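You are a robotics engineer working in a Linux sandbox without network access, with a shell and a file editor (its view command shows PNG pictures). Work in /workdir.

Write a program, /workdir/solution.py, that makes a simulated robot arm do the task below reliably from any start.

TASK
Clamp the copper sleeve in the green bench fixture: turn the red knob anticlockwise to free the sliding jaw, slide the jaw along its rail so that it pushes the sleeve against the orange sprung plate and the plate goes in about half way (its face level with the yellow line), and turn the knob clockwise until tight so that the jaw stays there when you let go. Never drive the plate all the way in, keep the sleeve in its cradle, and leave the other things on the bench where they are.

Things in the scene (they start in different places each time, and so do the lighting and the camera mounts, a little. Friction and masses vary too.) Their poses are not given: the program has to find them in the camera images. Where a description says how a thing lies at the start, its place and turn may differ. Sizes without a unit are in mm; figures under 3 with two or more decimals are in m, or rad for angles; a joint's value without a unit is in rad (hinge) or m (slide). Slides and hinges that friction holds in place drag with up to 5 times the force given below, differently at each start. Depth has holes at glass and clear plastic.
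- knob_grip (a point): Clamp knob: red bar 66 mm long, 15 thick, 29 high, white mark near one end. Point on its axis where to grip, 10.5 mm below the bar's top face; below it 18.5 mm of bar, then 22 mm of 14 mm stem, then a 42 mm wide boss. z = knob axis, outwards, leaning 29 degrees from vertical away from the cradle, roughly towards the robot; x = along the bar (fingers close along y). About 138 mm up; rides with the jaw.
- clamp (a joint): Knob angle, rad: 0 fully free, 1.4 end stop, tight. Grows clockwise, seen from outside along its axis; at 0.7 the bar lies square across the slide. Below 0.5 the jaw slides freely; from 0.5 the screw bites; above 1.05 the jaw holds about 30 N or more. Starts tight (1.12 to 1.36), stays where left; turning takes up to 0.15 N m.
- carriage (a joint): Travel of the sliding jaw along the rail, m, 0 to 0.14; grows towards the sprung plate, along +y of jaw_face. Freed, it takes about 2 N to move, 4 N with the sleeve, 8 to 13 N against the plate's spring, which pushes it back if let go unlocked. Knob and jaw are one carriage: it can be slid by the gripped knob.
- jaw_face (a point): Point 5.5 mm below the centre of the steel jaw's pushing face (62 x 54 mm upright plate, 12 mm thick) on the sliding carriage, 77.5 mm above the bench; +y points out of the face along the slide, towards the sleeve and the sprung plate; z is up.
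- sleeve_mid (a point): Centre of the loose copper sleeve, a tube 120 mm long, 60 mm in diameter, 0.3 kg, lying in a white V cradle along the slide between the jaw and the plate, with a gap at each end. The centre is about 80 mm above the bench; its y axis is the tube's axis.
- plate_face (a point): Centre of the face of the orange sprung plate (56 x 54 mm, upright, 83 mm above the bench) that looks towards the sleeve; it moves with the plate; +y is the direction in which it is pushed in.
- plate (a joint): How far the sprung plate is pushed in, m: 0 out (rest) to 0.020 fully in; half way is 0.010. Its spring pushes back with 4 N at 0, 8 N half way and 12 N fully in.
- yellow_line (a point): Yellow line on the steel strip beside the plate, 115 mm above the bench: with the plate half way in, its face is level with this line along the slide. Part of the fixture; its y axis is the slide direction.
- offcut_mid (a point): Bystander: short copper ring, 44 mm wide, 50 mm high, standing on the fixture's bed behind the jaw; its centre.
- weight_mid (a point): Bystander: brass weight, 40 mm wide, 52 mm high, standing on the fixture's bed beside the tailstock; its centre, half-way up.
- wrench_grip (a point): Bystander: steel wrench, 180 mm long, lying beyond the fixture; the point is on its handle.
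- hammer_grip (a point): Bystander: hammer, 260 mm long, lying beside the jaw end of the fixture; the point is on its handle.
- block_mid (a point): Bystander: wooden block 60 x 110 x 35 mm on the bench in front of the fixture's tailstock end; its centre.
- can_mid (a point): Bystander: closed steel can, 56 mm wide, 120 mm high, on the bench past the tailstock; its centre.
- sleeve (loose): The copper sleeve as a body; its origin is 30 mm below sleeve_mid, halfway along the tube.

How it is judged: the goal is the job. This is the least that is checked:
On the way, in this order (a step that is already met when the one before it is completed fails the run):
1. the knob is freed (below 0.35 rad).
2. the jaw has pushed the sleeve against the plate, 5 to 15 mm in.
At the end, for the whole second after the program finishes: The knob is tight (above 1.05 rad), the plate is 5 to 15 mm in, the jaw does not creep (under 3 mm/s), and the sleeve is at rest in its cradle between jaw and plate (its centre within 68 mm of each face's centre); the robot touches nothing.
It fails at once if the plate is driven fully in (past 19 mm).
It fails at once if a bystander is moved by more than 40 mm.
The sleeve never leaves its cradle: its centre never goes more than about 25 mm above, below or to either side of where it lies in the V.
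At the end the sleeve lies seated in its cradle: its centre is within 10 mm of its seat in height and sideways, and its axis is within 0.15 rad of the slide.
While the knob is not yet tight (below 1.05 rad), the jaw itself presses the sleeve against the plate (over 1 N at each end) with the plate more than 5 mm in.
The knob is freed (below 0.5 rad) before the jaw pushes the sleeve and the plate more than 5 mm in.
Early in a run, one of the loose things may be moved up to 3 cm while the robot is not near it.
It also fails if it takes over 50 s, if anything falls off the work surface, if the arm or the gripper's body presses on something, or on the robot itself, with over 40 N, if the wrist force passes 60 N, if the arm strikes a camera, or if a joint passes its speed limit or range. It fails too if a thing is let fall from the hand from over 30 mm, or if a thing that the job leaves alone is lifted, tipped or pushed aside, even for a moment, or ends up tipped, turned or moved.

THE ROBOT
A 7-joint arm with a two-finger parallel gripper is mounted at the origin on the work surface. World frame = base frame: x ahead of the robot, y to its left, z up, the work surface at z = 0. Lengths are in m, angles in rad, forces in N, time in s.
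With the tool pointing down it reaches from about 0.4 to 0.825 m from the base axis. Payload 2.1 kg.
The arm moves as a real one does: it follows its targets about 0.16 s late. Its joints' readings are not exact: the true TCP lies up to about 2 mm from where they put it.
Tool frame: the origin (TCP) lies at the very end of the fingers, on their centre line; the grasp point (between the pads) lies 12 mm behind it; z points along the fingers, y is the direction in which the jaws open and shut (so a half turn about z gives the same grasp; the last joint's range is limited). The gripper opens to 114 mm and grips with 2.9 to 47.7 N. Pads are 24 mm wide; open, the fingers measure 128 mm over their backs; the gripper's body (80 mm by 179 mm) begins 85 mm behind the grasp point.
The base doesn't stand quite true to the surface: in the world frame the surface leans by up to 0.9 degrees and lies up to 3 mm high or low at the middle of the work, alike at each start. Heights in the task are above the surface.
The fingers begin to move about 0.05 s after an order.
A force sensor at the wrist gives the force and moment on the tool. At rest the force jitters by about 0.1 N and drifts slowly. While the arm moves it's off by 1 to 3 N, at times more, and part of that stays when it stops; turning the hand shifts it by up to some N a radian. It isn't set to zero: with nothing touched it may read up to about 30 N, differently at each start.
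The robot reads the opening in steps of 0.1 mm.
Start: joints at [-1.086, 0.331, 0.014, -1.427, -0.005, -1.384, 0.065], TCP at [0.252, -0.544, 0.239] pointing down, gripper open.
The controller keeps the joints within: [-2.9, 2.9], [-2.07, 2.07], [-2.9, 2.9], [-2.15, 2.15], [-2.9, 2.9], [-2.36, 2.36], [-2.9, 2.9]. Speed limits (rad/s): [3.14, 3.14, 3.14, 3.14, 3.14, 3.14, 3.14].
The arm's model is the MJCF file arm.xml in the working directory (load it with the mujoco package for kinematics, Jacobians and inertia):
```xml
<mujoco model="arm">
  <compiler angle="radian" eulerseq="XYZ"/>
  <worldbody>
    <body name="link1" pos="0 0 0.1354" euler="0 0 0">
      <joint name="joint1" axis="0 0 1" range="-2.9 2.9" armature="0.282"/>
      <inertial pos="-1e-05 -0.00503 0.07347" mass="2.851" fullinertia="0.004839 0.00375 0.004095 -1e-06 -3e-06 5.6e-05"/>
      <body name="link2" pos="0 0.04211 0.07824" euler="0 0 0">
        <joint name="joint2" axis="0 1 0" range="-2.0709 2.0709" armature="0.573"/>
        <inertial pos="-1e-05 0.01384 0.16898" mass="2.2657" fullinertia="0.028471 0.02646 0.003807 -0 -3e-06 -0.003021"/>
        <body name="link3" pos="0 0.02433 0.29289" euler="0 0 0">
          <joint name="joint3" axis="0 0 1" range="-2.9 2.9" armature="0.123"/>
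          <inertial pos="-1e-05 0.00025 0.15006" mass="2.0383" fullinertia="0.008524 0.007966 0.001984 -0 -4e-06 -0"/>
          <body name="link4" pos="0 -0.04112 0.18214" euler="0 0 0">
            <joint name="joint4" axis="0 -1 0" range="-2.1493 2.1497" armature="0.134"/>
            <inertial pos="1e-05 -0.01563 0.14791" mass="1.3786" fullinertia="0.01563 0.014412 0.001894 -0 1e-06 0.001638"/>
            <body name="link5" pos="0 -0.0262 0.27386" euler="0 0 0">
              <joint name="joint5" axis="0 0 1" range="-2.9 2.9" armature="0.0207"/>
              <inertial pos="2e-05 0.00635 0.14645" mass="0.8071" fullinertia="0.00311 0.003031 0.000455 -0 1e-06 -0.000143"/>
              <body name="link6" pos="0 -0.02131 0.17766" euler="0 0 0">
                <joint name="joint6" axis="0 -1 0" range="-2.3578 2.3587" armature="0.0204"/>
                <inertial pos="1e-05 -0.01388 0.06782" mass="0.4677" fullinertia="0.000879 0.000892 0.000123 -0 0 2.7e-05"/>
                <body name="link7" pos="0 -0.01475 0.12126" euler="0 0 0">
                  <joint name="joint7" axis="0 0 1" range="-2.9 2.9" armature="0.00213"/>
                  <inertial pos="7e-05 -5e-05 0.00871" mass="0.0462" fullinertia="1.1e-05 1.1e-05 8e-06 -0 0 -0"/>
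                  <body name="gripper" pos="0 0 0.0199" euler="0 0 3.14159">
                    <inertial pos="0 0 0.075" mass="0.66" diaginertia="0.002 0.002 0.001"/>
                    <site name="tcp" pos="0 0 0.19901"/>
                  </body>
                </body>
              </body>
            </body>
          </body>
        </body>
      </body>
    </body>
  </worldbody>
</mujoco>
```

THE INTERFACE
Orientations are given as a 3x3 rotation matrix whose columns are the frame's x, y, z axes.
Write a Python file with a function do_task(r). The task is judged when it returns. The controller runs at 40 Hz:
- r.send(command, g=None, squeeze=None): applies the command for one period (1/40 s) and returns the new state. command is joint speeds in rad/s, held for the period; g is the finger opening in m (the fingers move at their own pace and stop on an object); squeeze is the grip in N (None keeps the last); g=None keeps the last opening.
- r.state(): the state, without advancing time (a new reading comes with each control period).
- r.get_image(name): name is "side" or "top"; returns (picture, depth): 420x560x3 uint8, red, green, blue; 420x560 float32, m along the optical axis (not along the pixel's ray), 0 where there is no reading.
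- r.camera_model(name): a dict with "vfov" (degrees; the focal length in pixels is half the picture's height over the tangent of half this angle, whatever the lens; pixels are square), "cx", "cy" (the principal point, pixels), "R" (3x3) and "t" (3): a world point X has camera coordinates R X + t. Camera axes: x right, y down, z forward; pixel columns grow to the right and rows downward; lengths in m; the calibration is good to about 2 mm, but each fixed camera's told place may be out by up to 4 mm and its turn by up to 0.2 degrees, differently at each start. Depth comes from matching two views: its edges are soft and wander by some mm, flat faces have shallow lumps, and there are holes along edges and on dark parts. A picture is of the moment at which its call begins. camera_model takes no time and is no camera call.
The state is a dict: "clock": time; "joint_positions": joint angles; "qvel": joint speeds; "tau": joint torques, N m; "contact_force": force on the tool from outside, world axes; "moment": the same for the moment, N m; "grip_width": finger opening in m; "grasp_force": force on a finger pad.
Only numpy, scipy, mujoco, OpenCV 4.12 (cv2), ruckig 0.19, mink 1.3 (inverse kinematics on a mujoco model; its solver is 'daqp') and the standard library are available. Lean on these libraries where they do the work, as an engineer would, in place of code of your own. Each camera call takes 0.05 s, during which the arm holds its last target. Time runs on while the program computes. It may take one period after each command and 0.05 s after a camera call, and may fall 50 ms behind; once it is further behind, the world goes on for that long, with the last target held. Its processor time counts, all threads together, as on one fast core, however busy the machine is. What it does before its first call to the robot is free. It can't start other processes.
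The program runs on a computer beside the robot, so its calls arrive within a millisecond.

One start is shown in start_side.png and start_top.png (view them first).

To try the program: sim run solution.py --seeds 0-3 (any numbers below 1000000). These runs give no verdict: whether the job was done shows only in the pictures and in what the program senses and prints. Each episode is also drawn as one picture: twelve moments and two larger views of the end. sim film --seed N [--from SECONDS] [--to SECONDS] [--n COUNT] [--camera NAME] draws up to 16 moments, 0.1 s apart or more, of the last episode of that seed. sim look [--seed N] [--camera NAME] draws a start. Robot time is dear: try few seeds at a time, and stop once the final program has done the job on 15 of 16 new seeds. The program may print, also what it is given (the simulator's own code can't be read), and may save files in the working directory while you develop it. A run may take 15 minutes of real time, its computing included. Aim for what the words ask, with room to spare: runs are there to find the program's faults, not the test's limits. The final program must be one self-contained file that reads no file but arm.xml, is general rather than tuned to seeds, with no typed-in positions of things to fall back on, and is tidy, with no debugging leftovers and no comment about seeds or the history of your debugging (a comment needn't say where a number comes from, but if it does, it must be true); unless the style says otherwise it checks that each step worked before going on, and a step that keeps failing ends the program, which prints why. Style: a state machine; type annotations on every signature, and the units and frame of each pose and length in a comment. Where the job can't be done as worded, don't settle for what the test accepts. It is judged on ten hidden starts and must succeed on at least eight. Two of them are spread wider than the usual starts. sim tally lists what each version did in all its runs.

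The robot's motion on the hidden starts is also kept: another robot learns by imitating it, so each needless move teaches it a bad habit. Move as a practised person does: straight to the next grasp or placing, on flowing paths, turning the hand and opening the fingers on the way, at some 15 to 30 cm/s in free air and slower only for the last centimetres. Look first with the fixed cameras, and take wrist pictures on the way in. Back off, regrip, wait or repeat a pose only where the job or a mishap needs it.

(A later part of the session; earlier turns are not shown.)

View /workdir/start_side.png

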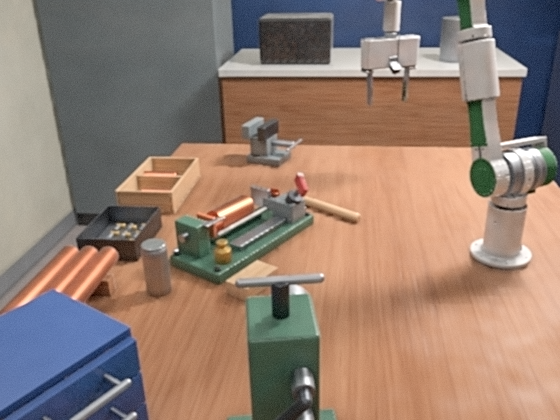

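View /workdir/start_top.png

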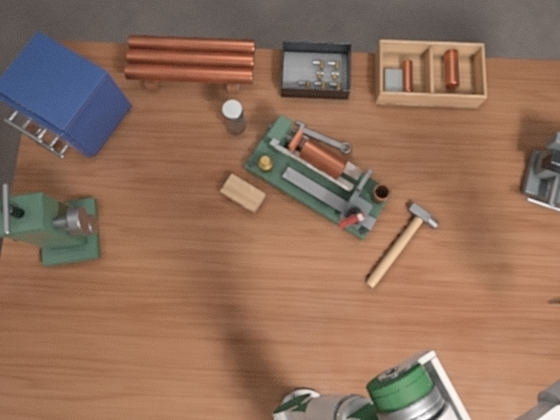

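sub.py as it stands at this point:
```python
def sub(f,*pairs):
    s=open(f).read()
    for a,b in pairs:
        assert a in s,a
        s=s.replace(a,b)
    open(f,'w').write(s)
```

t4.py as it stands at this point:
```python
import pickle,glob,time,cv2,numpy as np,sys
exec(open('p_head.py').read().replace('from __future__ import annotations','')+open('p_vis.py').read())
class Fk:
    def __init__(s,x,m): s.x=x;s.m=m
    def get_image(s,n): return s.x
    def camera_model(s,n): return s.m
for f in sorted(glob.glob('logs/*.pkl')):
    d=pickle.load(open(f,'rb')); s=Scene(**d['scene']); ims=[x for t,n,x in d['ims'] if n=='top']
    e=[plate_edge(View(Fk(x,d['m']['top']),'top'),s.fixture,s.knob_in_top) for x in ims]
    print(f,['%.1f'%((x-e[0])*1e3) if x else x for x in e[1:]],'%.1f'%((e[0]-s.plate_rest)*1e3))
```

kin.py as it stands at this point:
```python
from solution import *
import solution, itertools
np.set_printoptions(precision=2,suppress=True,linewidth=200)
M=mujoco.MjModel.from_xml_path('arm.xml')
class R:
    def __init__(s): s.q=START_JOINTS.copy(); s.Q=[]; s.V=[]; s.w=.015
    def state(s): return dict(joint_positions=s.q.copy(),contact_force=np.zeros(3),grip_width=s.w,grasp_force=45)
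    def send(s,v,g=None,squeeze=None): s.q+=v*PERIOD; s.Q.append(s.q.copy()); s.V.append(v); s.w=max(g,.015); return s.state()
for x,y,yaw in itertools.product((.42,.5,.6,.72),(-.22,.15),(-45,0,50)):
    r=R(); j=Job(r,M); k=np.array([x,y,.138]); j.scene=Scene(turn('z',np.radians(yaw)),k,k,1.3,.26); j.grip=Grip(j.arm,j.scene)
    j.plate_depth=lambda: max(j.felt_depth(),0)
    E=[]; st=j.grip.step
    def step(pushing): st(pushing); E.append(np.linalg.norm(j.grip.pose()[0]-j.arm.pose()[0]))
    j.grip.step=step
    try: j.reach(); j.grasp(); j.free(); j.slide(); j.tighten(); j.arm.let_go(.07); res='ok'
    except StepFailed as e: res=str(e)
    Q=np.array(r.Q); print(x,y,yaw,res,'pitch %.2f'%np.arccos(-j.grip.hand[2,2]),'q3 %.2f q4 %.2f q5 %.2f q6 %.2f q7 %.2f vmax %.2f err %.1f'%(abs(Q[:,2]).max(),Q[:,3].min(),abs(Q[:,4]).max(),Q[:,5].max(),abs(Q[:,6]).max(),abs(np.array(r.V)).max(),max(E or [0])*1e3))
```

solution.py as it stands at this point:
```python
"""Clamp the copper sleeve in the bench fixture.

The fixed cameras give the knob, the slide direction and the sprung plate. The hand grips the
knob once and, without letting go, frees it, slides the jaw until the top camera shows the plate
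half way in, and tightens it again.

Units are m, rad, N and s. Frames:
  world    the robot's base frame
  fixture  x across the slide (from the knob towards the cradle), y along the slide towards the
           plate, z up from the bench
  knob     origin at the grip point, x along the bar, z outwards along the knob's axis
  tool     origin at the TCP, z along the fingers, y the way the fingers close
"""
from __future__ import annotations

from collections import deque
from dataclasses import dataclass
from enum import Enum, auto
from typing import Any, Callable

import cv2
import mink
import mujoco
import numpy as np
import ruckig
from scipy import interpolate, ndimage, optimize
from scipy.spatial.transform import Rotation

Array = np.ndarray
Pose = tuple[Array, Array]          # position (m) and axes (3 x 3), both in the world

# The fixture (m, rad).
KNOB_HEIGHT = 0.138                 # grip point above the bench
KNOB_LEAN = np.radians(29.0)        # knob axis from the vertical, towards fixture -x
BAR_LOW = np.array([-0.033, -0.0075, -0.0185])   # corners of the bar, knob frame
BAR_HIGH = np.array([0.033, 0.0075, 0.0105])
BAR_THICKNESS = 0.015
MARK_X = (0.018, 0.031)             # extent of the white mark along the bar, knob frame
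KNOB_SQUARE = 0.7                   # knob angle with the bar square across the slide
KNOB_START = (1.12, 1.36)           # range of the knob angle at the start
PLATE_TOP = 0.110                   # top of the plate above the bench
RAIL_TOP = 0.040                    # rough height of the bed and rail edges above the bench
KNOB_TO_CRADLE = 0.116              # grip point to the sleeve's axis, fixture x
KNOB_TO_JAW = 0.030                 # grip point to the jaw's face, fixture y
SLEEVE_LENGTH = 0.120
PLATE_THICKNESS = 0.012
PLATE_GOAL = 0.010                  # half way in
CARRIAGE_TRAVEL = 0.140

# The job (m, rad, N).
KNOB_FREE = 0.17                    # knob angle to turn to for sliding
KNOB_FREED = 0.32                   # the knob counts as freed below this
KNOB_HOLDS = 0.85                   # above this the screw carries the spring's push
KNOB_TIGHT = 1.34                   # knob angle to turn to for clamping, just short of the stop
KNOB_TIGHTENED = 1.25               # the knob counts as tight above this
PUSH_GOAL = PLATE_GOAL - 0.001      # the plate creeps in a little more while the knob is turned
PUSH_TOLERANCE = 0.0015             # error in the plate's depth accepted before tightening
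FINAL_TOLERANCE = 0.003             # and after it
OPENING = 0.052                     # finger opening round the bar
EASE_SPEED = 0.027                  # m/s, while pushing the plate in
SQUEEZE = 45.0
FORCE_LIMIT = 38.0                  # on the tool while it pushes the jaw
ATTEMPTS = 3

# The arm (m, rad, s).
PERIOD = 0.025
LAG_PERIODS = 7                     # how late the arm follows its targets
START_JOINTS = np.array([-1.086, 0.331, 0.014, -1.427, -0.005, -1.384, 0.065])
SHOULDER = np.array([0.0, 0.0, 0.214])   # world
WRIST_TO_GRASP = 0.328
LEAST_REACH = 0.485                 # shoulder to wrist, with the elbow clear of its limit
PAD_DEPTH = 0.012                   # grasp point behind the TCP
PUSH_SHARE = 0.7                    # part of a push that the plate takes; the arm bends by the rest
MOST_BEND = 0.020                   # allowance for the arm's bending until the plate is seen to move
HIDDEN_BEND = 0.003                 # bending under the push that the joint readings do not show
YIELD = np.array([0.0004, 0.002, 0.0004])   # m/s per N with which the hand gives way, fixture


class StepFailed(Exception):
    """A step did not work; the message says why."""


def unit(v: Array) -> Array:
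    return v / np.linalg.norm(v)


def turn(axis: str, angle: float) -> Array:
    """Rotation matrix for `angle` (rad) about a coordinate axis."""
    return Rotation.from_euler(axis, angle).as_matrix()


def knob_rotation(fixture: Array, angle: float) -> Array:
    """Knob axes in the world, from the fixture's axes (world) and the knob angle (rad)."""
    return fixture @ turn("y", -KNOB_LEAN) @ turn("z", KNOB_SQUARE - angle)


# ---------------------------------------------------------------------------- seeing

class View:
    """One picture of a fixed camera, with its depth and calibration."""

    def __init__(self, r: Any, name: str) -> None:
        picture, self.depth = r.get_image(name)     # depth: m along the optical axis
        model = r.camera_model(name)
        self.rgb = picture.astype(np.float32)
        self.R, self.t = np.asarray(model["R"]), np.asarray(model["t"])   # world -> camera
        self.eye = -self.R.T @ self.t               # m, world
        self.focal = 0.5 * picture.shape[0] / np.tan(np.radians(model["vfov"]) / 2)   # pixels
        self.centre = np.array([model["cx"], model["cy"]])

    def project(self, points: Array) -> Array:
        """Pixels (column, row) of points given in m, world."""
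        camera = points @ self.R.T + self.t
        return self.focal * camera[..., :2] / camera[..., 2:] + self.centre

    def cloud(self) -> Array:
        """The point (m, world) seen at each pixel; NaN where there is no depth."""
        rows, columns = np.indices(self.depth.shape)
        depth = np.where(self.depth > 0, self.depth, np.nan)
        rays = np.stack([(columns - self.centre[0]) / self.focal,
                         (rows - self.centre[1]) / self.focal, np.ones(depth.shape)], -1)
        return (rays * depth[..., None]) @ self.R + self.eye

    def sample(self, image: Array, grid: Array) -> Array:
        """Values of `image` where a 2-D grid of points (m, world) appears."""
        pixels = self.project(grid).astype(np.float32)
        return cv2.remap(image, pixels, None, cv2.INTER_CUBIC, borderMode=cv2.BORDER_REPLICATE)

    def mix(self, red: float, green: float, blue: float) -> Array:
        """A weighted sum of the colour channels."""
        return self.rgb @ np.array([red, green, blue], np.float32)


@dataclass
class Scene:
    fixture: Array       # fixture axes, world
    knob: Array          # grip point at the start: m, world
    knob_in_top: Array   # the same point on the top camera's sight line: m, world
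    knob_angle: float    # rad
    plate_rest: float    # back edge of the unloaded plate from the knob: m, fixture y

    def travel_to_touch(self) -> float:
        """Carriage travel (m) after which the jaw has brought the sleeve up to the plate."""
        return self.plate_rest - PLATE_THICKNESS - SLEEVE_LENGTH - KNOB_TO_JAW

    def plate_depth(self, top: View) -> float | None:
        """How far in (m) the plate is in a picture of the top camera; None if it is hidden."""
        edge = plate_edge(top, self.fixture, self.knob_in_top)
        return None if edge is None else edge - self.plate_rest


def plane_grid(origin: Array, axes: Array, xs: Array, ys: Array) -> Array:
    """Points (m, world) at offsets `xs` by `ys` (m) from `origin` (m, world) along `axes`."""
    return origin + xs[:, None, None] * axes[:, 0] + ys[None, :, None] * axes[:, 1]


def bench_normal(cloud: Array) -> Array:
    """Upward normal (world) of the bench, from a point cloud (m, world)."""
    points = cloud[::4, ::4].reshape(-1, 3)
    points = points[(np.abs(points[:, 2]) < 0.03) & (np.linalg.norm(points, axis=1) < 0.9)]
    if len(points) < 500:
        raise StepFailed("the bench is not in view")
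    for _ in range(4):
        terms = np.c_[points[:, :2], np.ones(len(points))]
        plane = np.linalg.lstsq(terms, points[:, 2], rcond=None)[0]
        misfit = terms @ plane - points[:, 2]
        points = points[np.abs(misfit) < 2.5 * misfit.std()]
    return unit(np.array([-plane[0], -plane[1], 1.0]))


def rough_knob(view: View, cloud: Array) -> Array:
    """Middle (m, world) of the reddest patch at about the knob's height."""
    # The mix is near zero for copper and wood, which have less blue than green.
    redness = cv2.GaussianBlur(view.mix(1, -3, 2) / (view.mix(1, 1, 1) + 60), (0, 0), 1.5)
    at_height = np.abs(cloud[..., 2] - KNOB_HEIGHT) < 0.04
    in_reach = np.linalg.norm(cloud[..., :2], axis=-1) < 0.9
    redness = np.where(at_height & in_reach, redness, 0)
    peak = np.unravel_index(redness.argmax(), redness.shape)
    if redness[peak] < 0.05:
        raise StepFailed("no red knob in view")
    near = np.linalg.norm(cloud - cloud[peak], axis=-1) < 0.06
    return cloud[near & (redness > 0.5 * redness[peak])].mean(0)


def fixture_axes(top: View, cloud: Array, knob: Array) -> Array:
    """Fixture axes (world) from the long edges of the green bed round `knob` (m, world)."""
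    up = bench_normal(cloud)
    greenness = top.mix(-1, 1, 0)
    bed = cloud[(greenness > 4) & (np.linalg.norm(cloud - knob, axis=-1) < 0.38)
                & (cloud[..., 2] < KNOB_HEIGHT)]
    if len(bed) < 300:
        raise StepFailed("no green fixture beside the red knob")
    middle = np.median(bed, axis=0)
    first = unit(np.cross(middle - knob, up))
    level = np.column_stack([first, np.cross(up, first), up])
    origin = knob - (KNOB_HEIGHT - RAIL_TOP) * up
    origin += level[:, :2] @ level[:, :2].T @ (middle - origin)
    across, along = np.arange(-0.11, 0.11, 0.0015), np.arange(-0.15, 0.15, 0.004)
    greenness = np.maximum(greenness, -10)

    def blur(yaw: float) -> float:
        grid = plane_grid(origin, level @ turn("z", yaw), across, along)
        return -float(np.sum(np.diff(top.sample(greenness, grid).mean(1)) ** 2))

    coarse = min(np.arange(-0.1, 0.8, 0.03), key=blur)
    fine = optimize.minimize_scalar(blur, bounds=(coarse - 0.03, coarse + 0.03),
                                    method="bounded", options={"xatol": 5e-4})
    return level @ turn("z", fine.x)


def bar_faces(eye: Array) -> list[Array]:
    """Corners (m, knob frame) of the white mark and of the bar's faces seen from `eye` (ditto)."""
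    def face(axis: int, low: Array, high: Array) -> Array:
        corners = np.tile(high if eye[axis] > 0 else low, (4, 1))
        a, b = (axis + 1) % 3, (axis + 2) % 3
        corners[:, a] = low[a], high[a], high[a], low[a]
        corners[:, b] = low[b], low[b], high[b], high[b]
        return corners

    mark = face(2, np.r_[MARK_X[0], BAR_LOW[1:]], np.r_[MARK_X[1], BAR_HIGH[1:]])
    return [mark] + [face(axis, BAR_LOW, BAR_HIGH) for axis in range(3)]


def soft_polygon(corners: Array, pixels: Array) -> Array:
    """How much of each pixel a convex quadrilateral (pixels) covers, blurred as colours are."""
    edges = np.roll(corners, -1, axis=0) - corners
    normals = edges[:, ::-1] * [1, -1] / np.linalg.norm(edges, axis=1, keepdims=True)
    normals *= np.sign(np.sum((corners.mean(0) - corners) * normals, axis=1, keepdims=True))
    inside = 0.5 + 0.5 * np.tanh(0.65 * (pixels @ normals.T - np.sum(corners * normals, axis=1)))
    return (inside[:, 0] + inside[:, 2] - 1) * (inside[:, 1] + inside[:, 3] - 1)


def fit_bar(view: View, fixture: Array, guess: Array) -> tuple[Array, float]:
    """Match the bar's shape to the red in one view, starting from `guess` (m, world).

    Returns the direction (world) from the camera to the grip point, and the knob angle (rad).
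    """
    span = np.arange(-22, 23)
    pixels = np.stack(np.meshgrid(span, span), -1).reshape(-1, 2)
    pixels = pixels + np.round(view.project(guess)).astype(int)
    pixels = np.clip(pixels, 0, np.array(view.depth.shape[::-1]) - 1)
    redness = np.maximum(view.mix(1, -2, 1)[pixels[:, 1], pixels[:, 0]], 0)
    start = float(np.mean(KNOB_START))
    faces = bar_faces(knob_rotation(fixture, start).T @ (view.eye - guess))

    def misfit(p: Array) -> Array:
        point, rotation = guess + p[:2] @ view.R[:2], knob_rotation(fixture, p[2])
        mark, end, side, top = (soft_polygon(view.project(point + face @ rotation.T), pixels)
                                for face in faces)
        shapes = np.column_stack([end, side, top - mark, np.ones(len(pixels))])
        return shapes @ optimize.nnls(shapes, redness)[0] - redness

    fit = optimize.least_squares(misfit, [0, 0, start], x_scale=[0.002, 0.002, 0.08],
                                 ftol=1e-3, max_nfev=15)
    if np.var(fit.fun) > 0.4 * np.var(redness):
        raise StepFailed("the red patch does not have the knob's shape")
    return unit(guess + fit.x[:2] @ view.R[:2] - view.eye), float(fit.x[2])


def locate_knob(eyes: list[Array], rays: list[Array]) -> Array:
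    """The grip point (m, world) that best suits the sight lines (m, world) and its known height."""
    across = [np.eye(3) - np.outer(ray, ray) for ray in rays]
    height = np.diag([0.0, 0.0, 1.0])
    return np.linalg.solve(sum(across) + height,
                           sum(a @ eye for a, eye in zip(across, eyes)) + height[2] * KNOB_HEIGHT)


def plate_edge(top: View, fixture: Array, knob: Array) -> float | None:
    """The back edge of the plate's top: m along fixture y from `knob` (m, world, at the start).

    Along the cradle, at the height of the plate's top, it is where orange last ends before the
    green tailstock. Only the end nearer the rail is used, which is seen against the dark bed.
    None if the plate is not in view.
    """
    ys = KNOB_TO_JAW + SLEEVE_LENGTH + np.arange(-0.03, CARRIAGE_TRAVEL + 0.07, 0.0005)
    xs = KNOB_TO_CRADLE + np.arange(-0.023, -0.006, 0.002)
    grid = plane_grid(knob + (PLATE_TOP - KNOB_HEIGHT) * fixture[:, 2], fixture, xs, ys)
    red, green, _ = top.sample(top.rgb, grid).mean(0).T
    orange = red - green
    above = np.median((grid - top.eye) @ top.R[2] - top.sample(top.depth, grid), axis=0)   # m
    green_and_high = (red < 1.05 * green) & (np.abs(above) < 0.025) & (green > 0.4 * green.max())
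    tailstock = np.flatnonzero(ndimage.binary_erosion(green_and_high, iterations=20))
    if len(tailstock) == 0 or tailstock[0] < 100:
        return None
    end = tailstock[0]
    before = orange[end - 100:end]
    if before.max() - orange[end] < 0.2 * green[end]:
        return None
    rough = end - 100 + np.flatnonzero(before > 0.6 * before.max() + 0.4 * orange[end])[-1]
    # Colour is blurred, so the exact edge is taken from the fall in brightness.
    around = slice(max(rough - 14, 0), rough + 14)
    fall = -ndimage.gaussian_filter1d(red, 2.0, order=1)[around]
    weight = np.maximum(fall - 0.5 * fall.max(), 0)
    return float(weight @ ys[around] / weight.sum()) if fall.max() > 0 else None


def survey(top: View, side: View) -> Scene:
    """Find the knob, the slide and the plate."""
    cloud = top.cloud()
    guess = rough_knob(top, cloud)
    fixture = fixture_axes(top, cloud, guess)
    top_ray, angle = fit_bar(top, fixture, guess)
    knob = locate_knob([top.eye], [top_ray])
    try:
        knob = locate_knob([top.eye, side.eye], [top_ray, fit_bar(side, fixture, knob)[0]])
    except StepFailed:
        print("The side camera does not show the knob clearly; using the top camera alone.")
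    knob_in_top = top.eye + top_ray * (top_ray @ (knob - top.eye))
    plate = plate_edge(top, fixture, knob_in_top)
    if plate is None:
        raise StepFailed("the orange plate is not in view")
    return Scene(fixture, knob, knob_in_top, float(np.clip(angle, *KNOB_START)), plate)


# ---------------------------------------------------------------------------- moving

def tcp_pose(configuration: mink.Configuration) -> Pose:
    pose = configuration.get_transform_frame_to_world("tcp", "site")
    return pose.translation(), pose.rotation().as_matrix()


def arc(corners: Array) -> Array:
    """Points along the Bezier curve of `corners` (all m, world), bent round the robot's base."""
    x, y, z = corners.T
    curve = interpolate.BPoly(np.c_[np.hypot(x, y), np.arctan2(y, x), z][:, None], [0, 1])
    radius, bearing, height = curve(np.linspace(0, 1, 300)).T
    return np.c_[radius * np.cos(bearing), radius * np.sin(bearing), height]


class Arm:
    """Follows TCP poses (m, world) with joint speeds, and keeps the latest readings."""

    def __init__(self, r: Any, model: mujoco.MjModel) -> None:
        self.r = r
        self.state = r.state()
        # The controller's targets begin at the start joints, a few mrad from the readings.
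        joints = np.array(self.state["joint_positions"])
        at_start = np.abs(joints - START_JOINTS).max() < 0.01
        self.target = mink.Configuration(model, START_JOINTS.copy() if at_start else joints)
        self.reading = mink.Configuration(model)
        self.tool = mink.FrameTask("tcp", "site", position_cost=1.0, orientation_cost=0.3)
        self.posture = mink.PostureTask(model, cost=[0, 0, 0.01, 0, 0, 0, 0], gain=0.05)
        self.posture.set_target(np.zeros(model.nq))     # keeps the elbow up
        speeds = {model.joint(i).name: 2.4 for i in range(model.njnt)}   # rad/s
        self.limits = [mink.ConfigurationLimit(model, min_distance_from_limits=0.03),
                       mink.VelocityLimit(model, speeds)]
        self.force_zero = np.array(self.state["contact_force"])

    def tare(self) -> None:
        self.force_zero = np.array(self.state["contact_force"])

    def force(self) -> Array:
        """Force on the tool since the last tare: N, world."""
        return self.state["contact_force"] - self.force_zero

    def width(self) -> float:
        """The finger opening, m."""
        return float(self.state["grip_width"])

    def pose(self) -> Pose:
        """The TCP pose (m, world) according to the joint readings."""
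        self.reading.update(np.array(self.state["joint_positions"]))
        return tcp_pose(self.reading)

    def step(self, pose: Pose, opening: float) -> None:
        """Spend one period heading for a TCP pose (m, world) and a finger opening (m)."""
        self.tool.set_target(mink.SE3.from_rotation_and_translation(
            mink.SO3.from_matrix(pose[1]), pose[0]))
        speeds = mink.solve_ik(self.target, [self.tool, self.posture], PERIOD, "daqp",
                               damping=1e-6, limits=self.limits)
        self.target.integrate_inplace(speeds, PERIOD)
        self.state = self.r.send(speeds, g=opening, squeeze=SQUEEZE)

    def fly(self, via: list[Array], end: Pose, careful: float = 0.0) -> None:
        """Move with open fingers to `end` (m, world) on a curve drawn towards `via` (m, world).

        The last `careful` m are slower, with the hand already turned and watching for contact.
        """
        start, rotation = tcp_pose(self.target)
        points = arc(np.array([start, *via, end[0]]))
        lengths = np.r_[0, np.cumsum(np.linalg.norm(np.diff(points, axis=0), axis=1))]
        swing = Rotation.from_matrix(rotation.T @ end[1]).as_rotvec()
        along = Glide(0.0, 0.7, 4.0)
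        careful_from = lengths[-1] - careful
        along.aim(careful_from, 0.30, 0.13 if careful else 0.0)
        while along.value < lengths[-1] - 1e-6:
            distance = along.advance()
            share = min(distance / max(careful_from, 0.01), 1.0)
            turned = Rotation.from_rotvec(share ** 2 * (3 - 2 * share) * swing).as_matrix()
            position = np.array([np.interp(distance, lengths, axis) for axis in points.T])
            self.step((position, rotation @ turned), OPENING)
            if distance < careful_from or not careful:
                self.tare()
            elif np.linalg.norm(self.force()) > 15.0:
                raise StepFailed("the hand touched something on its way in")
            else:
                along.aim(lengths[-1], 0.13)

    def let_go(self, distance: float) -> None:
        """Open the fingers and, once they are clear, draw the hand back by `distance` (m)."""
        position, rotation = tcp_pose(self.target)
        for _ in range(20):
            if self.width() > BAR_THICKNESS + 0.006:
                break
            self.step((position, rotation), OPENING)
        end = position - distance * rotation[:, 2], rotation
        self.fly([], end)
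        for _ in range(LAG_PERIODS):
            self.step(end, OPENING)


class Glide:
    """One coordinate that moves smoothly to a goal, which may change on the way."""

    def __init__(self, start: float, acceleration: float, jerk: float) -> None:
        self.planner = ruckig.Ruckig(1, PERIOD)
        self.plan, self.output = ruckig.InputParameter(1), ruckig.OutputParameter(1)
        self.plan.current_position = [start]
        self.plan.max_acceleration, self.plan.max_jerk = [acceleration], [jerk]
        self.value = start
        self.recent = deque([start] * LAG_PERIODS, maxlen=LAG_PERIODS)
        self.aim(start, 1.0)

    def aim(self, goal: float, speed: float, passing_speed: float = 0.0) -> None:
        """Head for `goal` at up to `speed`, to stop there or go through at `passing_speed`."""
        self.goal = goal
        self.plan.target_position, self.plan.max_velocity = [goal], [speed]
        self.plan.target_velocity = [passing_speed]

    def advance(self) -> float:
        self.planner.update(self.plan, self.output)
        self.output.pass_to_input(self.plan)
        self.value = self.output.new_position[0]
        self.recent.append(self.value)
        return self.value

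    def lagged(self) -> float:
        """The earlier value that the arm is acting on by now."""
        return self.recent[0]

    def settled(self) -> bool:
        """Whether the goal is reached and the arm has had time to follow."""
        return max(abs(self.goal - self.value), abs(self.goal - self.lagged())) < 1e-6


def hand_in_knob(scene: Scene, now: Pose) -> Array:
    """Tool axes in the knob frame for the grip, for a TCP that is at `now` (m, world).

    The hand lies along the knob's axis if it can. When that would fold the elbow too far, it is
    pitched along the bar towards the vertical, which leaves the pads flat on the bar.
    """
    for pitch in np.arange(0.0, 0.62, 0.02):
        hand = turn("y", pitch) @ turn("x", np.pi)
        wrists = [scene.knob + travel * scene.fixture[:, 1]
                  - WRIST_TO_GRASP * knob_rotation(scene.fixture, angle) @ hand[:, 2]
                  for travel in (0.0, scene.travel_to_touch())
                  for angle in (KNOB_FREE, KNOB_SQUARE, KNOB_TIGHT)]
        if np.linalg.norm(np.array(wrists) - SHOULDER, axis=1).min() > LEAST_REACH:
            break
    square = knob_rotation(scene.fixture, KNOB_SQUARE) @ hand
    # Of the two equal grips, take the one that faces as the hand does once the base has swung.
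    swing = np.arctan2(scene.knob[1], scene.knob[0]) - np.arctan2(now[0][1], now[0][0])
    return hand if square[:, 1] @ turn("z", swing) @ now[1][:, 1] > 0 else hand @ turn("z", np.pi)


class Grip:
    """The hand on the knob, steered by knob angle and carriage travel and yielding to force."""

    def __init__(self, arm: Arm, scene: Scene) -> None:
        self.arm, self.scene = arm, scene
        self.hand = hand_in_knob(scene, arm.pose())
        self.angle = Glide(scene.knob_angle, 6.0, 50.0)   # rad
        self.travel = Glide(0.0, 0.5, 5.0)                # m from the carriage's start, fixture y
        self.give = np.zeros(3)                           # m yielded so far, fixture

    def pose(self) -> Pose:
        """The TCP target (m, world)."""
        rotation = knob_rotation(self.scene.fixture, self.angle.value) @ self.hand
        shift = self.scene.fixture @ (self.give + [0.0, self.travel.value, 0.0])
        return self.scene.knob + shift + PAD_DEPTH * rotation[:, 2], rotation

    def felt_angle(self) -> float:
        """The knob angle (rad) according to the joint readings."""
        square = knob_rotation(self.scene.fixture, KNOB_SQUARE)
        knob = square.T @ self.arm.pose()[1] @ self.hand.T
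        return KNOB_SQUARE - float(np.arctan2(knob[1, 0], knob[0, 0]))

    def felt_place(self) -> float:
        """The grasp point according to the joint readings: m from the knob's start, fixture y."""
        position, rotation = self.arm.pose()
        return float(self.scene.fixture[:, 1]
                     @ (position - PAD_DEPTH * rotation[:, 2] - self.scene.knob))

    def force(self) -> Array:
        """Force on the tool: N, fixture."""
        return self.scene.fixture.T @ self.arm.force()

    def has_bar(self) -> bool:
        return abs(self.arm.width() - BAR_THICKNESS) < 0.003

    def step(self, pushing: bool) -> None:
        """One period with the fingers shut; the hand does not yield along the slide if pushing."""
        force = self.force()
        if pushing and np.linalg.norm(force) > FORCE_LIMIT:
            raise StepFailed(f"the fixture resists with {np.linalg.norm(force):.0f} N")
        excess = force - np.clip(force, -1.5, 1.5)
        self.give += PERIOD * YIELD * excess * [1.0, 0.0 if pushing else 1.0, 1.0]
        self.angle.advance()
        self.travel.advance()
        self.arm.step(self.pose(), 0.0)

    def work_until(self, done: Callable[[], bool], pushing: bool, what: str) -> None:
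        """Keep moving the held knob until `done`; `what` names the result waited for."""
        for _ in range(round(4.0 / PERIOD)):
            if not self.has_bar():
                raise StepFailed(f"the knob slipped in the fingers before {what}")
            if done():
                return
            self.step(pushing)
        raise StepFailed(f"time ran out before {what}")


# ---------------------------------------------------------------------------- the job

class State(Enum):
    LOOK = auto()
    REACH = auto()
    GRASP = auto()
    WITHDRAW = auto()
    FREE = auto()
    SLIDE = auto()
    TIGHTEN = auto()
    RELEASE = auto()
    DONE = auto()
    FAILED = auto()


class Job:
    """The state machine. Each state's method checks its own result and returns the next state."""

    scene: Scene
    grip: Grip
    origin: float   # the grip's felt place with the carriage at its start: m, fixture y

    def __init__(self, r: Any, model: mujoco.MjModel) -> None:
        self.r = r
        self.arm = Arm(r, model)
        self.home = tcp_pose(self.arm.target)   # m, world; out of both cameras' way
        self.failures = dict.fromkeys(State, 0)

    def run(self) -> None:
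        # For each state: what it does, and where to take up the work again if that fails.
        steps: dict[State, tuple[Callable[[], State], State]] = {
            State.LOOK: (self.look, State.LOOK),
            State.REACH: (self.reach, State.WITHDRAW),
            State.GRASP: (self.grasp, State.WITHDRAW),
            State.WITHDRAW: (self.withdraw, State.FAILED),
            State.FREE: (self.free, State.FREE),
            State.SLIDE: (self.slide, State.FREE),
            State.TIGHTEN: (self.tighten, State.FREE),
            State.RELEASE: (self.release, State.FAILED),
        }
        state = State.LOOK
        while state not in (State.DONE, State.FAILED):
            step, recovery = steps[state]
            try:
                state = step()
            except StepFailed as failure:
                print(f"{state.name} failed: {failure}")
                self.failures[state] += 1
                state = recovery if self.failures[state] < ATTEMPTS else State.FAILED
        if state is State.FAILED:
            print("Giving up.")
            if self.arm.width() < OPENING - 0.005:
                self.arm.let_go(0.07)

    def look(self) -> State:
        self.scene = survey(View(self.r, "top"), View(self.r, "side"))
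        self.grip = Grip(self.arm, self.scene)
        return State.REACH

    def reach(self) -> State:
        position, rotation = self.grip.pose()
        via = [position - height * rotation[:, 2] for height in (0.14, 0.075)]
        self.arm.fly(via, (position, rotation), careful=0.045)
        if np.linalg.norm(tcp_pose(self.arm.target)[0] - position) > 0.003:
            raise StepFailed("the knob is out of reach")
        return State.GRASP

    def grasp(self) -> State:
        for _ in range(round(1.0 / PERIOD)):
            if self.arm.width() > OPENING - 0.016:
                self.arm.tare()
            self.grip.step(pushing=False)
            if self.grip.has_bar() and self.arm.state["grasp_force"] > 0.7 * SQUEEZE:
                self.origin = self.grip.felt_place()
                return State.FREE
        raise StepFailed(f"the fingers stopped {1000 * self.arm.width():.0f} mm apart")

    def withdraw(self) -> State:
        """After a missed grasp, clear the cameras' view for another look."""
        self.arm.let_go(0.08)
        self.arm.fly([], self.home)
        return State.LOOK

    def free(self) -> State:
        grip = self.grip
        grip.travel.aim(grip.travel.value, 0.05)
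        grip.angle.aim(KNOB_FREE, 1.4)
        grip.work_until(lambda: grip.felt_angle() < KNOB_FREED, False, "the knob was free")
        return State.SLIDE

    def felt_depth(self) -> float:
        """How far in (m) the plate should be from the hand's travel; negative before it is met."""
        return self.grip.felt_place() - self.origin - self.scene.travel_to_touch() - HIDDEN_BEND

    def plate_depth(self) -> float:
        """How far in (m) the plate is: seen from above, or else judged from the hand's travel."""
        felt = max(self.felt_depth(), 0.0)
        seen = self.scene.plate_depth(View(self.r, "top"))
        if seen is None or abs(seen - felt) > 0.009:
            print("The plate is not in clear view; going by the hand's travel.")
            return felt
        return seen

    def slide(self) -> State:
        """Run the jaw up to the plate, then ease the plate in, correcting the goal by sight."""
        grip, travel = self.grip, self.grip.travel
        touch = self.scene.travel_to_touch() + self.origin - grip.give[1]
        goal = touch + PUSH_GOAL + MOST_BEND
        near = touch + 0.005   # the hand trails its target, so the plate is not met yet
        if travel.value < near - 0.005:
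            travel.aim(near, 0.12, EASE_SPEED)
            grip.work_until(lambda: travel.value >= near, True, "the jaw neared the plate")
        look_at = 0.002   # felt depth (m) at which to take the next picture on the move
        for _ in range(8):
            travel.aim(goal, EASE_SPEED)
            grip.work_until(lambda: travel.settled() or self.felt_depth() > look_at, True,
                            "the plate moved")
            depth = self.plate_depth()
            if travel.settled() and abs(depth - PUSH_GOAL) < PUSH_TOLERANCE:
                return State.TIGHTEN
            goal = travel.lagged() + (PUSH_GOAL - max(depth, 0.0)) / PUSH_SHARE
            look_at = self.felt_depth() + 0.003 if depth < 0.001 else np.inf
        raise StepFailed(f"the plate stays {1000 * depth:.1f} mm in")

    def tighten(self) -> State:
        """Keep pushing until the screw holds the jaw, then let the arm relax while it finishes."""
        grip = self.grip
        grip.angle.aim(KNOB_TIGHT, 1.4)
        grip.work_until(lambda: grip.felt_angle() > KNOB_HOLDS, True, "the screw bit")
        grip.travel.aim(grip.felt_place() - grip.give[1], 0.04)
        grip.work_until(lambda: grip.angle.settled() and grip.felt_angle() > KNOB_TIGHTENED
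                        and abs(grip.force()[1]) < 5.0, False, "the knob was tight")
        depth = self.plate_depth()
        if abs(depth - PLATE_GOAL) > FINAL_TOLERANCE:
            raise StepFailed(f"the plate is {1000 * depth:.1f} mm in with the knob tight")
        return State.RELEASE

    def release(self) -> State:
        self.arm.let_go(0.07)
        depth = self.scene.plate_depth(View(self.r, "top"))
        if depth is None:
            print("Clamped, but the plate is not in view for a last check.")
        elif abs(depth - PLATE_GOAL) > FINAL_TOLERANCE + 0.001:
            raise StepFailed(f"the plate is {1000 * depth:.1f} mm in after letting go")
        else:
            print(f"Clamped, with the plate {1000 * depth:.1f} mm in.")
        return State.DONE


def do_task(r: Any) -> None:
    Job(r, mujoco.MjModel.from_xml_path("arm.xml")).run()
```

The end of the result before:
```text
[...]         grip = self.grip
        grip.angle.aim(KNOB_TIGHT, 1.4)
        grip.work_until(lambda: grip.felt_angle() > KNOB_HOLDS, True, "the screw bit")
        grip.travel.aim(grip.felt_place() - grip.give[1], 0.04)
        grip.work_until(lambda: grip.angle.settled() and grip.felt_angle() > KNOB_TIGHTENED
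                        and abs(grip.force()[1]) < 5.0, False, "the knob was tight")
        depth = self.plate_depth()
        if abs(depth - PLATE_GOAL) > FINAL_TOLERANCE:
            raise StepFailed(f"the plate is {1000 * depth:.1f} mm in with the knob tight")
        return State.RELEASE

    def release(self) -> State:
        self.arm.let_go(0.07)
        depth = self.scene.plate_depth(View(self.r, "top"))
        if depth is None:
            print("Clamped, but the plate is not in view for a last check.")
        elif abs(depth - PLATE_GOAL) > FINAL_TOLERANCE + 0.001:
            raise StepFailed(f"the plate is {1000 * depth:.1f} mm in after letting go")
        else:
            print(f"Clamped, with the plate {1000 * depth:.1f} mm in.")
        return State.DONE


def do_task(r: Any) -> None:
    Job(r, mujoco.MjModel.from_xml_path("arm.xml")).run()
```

```bash
cd /workdir; python - <<'E'
from sub import sub
sub('p_head.py',("# allowance for the arm's bending until the plate is seen to move","# allowance for bending until the plate is seen to move"),
("BAR_THICKNESS = 0.015\n","BAR_THICKNESS = 0.015               # along knob y\n"),
("SLEEVE_LENGTH = 0.120\n","SLEEVE_LENGTH = 0.120               # along fixture y\n"),
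("PLATE_THICKNESS = 0.012\n","PLATE_THICKNESS = 0.012             # along fixture y\n"),
("CARRIAGE_TRAVEL = 0.140\n","CARRIAGE_TRAVEL = 0.140             # along fixture y\n"),
("WRIST_TO_GRASP = 0.328\n","WRIST_TO_GRASP = 0.328              # joint 6 to the grasp point, tool z\n"))
sub('p_mot.py',('''-> Pose:
    pose = configuration''','''-> Pose:
    """The TCP pose (m, world) in a joint configuration."""
    pose = configuration'''))
E
cat p_head.py p_vis.py p_mot.py > solution.py; awk 'length>100' solution.py; grep -n -i "seed\|DBG\|global" solution.py; sim run solution.py --seeds 100-107 | grep -v "printed"
```

```text
seed 100: ran (10.5 s, 0.4 s of it while the program computed)
  peaks (forces smoothed over 0.04 s; joint_speed as a share of its limit): {'wrist_N': 12.45, 'joint_speed': 0.25}
    The plate is not in clear view; going by the hand's travel.
    The plate is not in clear view; going by the hand's travel.
    Clamped, with the plate 8.2 mm in.
seed 101: ran (10.33 s, 0.36 s of it while the program computed)
  peaks (forces smoothed over 0.04 s; joint_speed as a share of its limit): {'wrist_N': 13.99, 'joint_speed': 0.25}
    Clamped, with the plate 10.2 mm in.
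seed 102: ran (10.35 s, 0.15 s of it while the program computed)
  peaks (forces smoothed over 0.04 s; joint_speed as a share of its limit): {'wrist_N': 13.4, 'joint_speed': 0.29}
    Clamped, with the plate 10.3 mm in.
seed 103: ran (10.19 s, 0.27 s of it while the program computed)
  peaks (forces smoothed over 0.04 s; joint_speed as a share of its limit): {'wrist_N': 15.98, 'joint_speed': 0.32}
    Clamped, with the plate 9.0 mm in.
seed 104: ran (10.29 s, 0.07 s of it while the program computed)
  peaks (forces smoothed over 0.04 s; joint_speed as a share of its limit): {'wrist_N': 14.11, 'joint_speed': 0.47}
    The plate is not in clear view; going by the hand's travel.
    The plate is not in clear view; going by the hand's travel.
    Clamped, with the plate 11.2 mm in.
seed 105: ran (10.68 s, 0.11 s of it while the program computed)
  peaks (forces smoothed over 0.04 s; joint_speed as a share of its limit): {'wrist_N': 14.6, 'joint_speed': 0.26}
    Clamped, with the plate 10.5 mm in.
seed 106: ran (10.5 s, 0.17 s of it while the program computed)
  peaks (forces smoothed over 0.04 s; joint_speed as a share of its limit): {'wrist_N': 16.76, 'joint_speed': 0.3}
    Clamped, with the plate 10.3 mm in.
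seed 107: ran (9.98 s, 0.23 s of it while the program computed)
  peaks (forces smoothed over 0.04 s; joint_speed as a share of its limit): {'wrist_N': 13.07, 'joint_speed': 0.44}
    Clamped, with the plate 9.0 mm in.
seed 100 drawn, picture: /workdir/pics/film_36_100.png
seed 101 drawn, picture: /workdir/pics/film_36_101.png
seed 102 drawn, picture: /workdir/pics/film_36_102.png
seed 103 drawn, picture: /workdir/pics/film_36_103.png
seed 104 drawn, picture: /workdir/pics/film_36_104.png
seed 105 drawn, picture: /workdir/pics/film_36_105.png
seed 106 drawn, picture: /workdir/pics/film_36_106.png
seed 107 drawn, picture: /workdir/pics/film_36_107.png
8 run
```

```bash
cd /workdir; rm logs/*; cat solution.py p_dev.py > dev.py; sim run dev.py --seeds 100,104 | grep -v drawn; python t4.py; cat > t6.py <<'E'
from solution import *
import pickle,glob
class Fk:
    def __init__(s,x,m): s.x=x;s.m=m
    def get_image(s,n): return s.x
    def camera_model(s,n): return s.m
T=[]
for f in sorted(glob.glob('logs/*.pkl')):
    d=pickle.load(open(f,'rb')); s=Scene(**d['scene']); ims=[x for t,n,x in d['ims'] if n=='top']; row=[]
    for x in (ims[0],ims[1],ims[-4],ims[-3],ims[-1]):
        top=View(Fk(x,d['m']['top']),'top')
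        g=plane_grid(s.knob_in_top-.028*s.fixture[:,2],s.fixture,np.arange(.16,.0,-.0006),s.plate_rest+np.arange(.08,-.15,-.0006))
        row.append(np.clip(top.sample(top.rgb,g),0,255).astype(np.uint8)[...,::-1])
    T.append(np.hstack(row))
cv2.imwrite('pics/a.png',np.vstack(T))
E
python t6.py
```

View /workdir/pics/a.png

```text
seed 100: ran (10.38 s, 0.21 s of it while the program computed)
  peaks (forces smoothed over 0.04 s; joint_speed as a share of its limit): {'wrist_N': 12.22, 'joint_speed': 0.31}
  printed:
    knob [0.4425 0.0051 0.136 ] yaw -11 a0 1.21 touch 58.1 pitch 0.58 origin 2.7 freed 2.5 [0.4743 2.8763 1.2239]
    The plate is not in clear view; going by the hand's travel.
    t 5.86 seen 2.2 felt 2.2 ang 0.17 Fy -7.0
    The plate is not in clear view; going by the hand's travel.
    t 6.33 seen 8.8 felt 8.8 ang 0.17 Fy -8.9
    t 7.73 seen 8.2 felt 8.9 ang 1.33 Fy -0.7
    Clamped, with the plate 8.3 mm in.
    logs/218651622.pkl
seed 104: ran (10.56 s, 0.16 s of it while the program computed)
  peaks (forces smoothed over 0.04 s; joint_speed as a share of its limit): {'wrist_N': 14.82, 'joint_speed': 0.47}
  printed:
    knob [ 0.4161 -0.0542  0.1382] yaw -22 a0 1.24 touch 80.8 pitch 0.60 origin 0.4 freed -1.7 [0.0617 0.0933 0.9183]
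    The plate is not in clear view; going by the hand's travel.
    t 6.03 seen 2.4 felt 2.4 ang 0.16 Fy -9.7
    The plate is not in clear view; going by the hand's travel.
    t 6.51 seen 8.4 felt 8.4 ang 0.16 Fy -12.0
    t 7.91 seen 11.2 felt 13.3 ang 1.33 Fy 2.1
    Clamped, with the plate 10.3 mm in.
    logs/218649762.pkl
2 run
logs/218649762.pkl [None, None, '11.2', '10.3', '10.3'] 0.0
logs/218651622.pkl [None, None, '8.2', '8.3', '8.2'] 0.0
```

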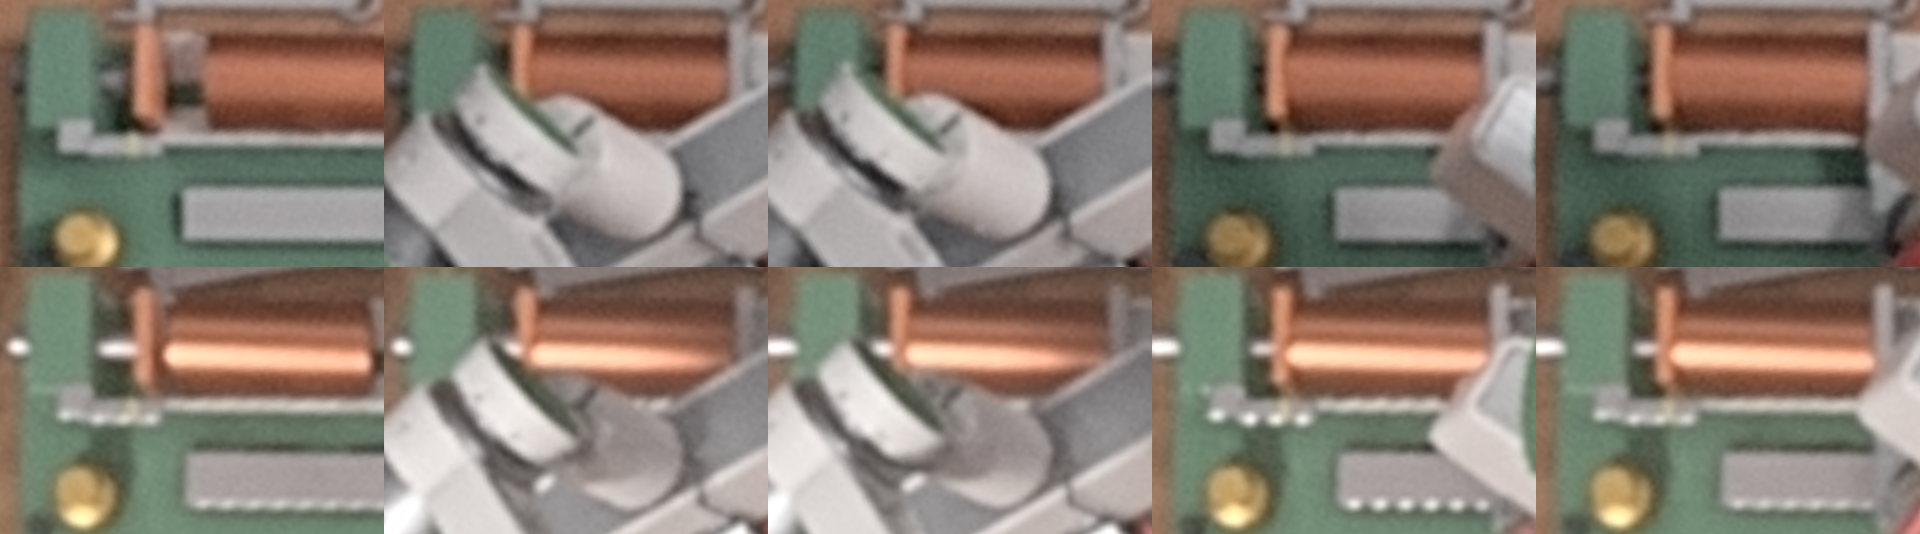

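```bash
cd /workdir; python - <<'E'
from sub import sub
sub('p_head.py',("KNOB_FREE = 0.17                    # knob angle to turn to for sliding","KNOB_FREE = 0.17                    # knob angle to turn to for freeing the jaw"),
("KNOB_HOLDS =","KNOB_READY = 0.40                   # knob angle for the last push: the screw does not yet bite\nKNOB_HOLDS ="))
sub('p_mot.py',
("np.arange(0.0, 0.62, 0.02)","np.arange(0.0, 0.81, 0.02)"),
("        self.failures = dict","        self.push_goal = PUSH_GOAL              # m, plate depth at which to start tightening\n        self.failures = dict"),
("        touch = self.scene.travel_to_touch() + self.origin","        # Taking up the knob's slack on the way swings the wrist out of the plate's sight line.\n        grip.angle.aim(KNOB_READY, 0.25)\n        touch = self.scene.travel_to_touch() + self.origin"),
("touch + PUSH_GOAL","touch + self.push_goal"),("depth - PUSH_GOAL","depth - self.push_goal"),("(PUSH_GOAL - max","(self.push_goal - max"),
('''FINAL_TOLERANCE:
            raise''','''FINAL_TOLERANCE:
            self.push_goal = PUSH_GOAL - float(np.clip(depth - PLATE_GOAL, -0.003, 0.003))
            raise'''))
sub('kin.py',("for x,y,yaw in itertools.product((.42,.5,.6,.72),(-.22,.15),(-45,0,50)):","for x,y,yaw in itertools.product((.48,.53,.69),(-.06,.1,.28),(-48,-25,0,25,48)):"),
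("k=np.array([x,y,.138]);","k=np.array([x,y,.138])-turn('z',np.radians(yaw))@[.075,.13,0];"),("print(x,y,yaw,res,","print(x,y,yaw,k[:2],res,"))
E
cat p_head.py p_vis.py p_mot.py > solution.py; python kin.py
```

```text
0.48 -0.06 -48 [ 0.33 -0.09] ok pitch 0.80 q3 0.43 q4 -2.12 q5 0.57 q6 -1.01 q7 0.74 vmax 1.79 err 0.1
0.48 -0.06 -25 [ 0.36 -0.15] ok pitch 0.78 q3 0.01 q4 -2.00 q5 0.48 q6 -1.19 q7 0.38 vmax 0.85 err 0.1
0.48 -0.06 0 [ 0.4  -0.19] ok pitch 0.64 q3 0.01 q4 -2.05 q5 0.36 q6 -1.05 q7 0.38 vmax 0.84 err 0.1
0.48 -0.06 25 [ 0.47 -0.21] ok pitch 0.78 q3 0.01 q4 -1.98 q5 0.49 q6 -1.01 q7 0.69 vmax 0.84 err 0.1
0.48 -0.06 48 [ 0.53 -0.2 ] ok pitch 0.80 q3 0.01 q4 -2.02 q5 0.53 q6 -0.86 q7 1.02 vmax 1.11 err 0.1
0.48 0.1 -48 [0.33 0.07] the knob is out of reach pitch 0.80 q3 1.51 q4 -2.12 q5 0.88 q6 -0.97 q7 1.16 vmax 2.40 err 0.0
0.48 0.1 -25 [0.36 0.01] ok pitch 0.80 q3 0.06 q4 -2.12 q5 0.56 q6 -1.05 q7 0.67 vmax 0.83 err 0.1
0.48 0.1 0 [ 0.4  -0.03] ok pitch 0.68 q3 0.01 q4 -2.02 q5 0.42 q6 -1.14 q7 0.33 vmax 0.83 err 0.1
0.48 0.1 25 [ 0.47 -0.05] ok pitch 0.64 q3 0.01 q4 -2.03 q5 0.37 q6 -1.02 q7 0.49 vmax 0.82 err 0.1
0.48 0.1 48 [ 0.53 -0.04] ok pitch 0.76 q3 0.01 q4 -1.98 q5 0.48 q6 -0.97 q7 0.77 vmax 0.86 err 0.1
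0.48 0.28 -48 [0.33 0.25] the knob is out of reach pitch 0.80 q3 1.49 q4 -2.12 q5 0.85 q6 -0.70 q7 1.85 vmax 2.40 err 0.0
0.48 0.28 -25 [0.36 0.19] ok pitch 0.80 q3 0.34 q4 -2.12 q5 0.57 q6 -0.85 q7 1.07 vmax 1.52 err 0.1
0.48 0.28 0 [0.4  0.15] ok pitch 0.70 q3 0.01 q4 -1.99 q5 0.47 q6 -1.02 q7 0.68 vmax 0.83 err 0.1
0.48 0.28 25 [0.47 0.13] ok pitch 0.40 q3 0.01 q4 -2.05 q5 0.31 q6 -0.89 q7 0.40 vmax 0.74 err 0.1
0.48 0.28 48 [0.53 0.14] ok pitch 0.38 q3 0.01 q4 -2.01 q5 0.34 q6 -0.80 q7 0.85 vmax 0.74 err 0.1
0.53 -0.06 -48 [ 0.38 -0.09] ok pitch 0.80 q3 0.01 q4 -2.09 q5 0.57 q6 -1.00 q7 0.78 vmax 0.83 err 0.1
0.53 -0.06 -25 [ 0.41 -0.15] ok pitch 0.60 q3 0.01 q4 -2.00 q5 0.40 q6 -1.02 q7 0.53 vmax 0.81 err 0.1
0.53 -0.06 0 [ 0.46 -0.19] ok pitch 0.46 q3 0.01 q4 -2.03 q5 0.34 q6 -0.89 q7 0.50 vmax 0.76 err 0.1
0.53 -0.06 25 [ 0.52 -0.21] ok pitch 0.46 q3 0.01 q4 -2.00 q5 0.30 q6 -0.82 q7 1.06 vmax 0.78 err 0.1
0.53 -0.06 48 [ 0.58 -0.2 ] ok pitch 0.00 q3 0.01 q4 -1.95 q5 0.60 q6 -0.98 q7 2.19 vmax 1.40 err 0.0
0.53 0.1 -48 [0.38 0.07] ok pitch 0.80 q3 0.90 q4 -2.12 q5 0.58 q6 -0.81 q7 1.14 vmax 2.40 err 0.1
0.53 0.1 -25 [0.41 0.01] ok pitch 0.80 q3 0.01 q4 -2.02 q5 0.55 q6 -1.06 q7 0.68 vmax 0.84 err 0.1
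0.53 0.1 0 [ 0.46 -0.03] ok pitch 0.50 q3 0.01 q4 -2.03 q5 0.35 q6 -0.97 q7 0.45 vmax 0.79 err 0.1
0.53 0.1 25 [ 0.52 -0.05] ok pitch 0.46 q3 0.01 q4 -2.00 q5 0.34 q6 -0.87 q7 0.67 vmax 0.73 err 0.1
0.53 0.1 48 [ 0.58 -0.04] ok pitch 0.38 q3 0.01 q4 -2.00 q5 0.32 q6 -0.80 q7 1.32 vmax 0.99 err 0.0
0.53 0.28 -48 [0.38 0.25] ok pitch 0.00 q3 0.01 q4 -2.03 q5 0.54 q6 -1.06 q7 2.72 vmax 1.40 err 0.0
0.53 0.28 -25 [0.41 0.19] ok pitch 0.80 q3 0.01 q4 -2.06 q5 0.56 q6 -0.89 q7 1.04 vmax 0.98 err 0.1
0.53 0.28 0 [0.46 0.15] ok pitch 0.48 q3 0.01 q4 -2.01 q5 0.30 q6 -0.84 q7 0.89 vmax 0.72 err 0.1
0.53 0.28 25 [0.52 0.13] ok pitch 0.24 q3 0.01 q4 -2.04 q5 0.29 q6 -0.71 q7 0.48 vmax 0.74 err 0.0
0.53 0.28 48 [0.58 0.14] ok pitch 0.18 q3 0.01 q4 -2.02 q5 0.40 q6 -0.70 q7 1.23 vmax 1.14 err 0.0
0.69 -0.06 -48 [ 0.54 -0.09] ok pitch 0.00 q3 0.01 q4 -2.09 q5 0.65 q6 -0.72 q7 2.13 vmax 1.45 err 0.0
0.69 -0.06 -25 [ 0.57 -0.15] ok pitch 0.04 q3 0.01 q4 -2.06 q5 0.45 q6 -0.51 q7 1.46 vmax 1.34 err 0.0
0.69 -0.06 0 [ 0.61 -0.19] ok pitch 0.00 q3 0.01 q4 -1.98 q5 0.30 q6 -0.48 q7 1.06 vmax 1.40 err 0.0
0.69 -0.06 25 [ 0.68 -0.21] ok pitch 0.00 q3 0.01 q4 -1.81 q5 0.52 q6 -0.71 q7 1.69 vmax 1.40 err 0.0
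0.69 -0.06 48 [ 0.74 -0.2 ] ok pitch 0.00 q3 0.01 q4 -1.59 q5 0.57 q6 -1.00 q7 2.00 vmax 1.40 err 0.0
0.69 0.1 -48 [0.54 0.07] ok pitch 0.00 q3 0.01 q4 -2.00 q5 0.64 q6 -0.89 q7 2.33 vmax 1.40 err 0.0
0.69 0.1 -25 [0.57 0.01] ok pitch 0.06 q3 0.01 q4 -2.07 q5 0.52 q6 -0.60 q7 1.81 vmax 1.39 err 0.0
0.69 0.1 0 [ 0.61 -0.03] ok pitch 0.00 q3 0.01 q4 -2.01 q5 0.27 q6 -0.46 q7 1.11 vmax 1.40 err 0.0
0.69 0.1 25 [ 0.68 -0.05] ok pitch 0.00 q3 0.01 q4 -1.90 q5 0.45 q6 -0.57 q7 1.41 vmax 1.40 err 0.0
0.69 0.1 48 [ 0.74 -0.04] ok pitch 0.00 q3 0.01 q4 -1.71 q5 0.56 q6 -0.83 q7 1.83 vmax 1.40 err 0.0
0.69 0.28 -48 [0.54 0.25] ok pitch 0.00 q3 0.01 q4 -1.76 q5 0.58 q6 -1.04 q7 2.49 vmax 1.40 err 0.0
0.69 0.28 -25 [0.57 0.19] ok pitch 0.00 q3 0.01 q4 -1.95 q5 0.64 q6 -0.78 q7 2.14 vmax 1.40 err 0.0
0.69 0.28 0 [0.61 0.15] ok pitch 0.00 q3 0.01 q4 -1.97 q5 0.50 q6 -0.51 q7 1.59 vmax 1.40 err 0.0
0.69 0.28 25 [0.68 0.13] ok pitch 0.00 q3 0.01 q4 -1.87 q5 0.28 q6 -0.50 q7 0.93 vmax 1.40 err 0.0
0.69 0.28 48 [0.74 0.14] ok pitch 0.00 q3 0.01 q4 -1.72 q5 0.48 q6 -0.69 q7 1.55 vmax 1.40 err 0.0
```

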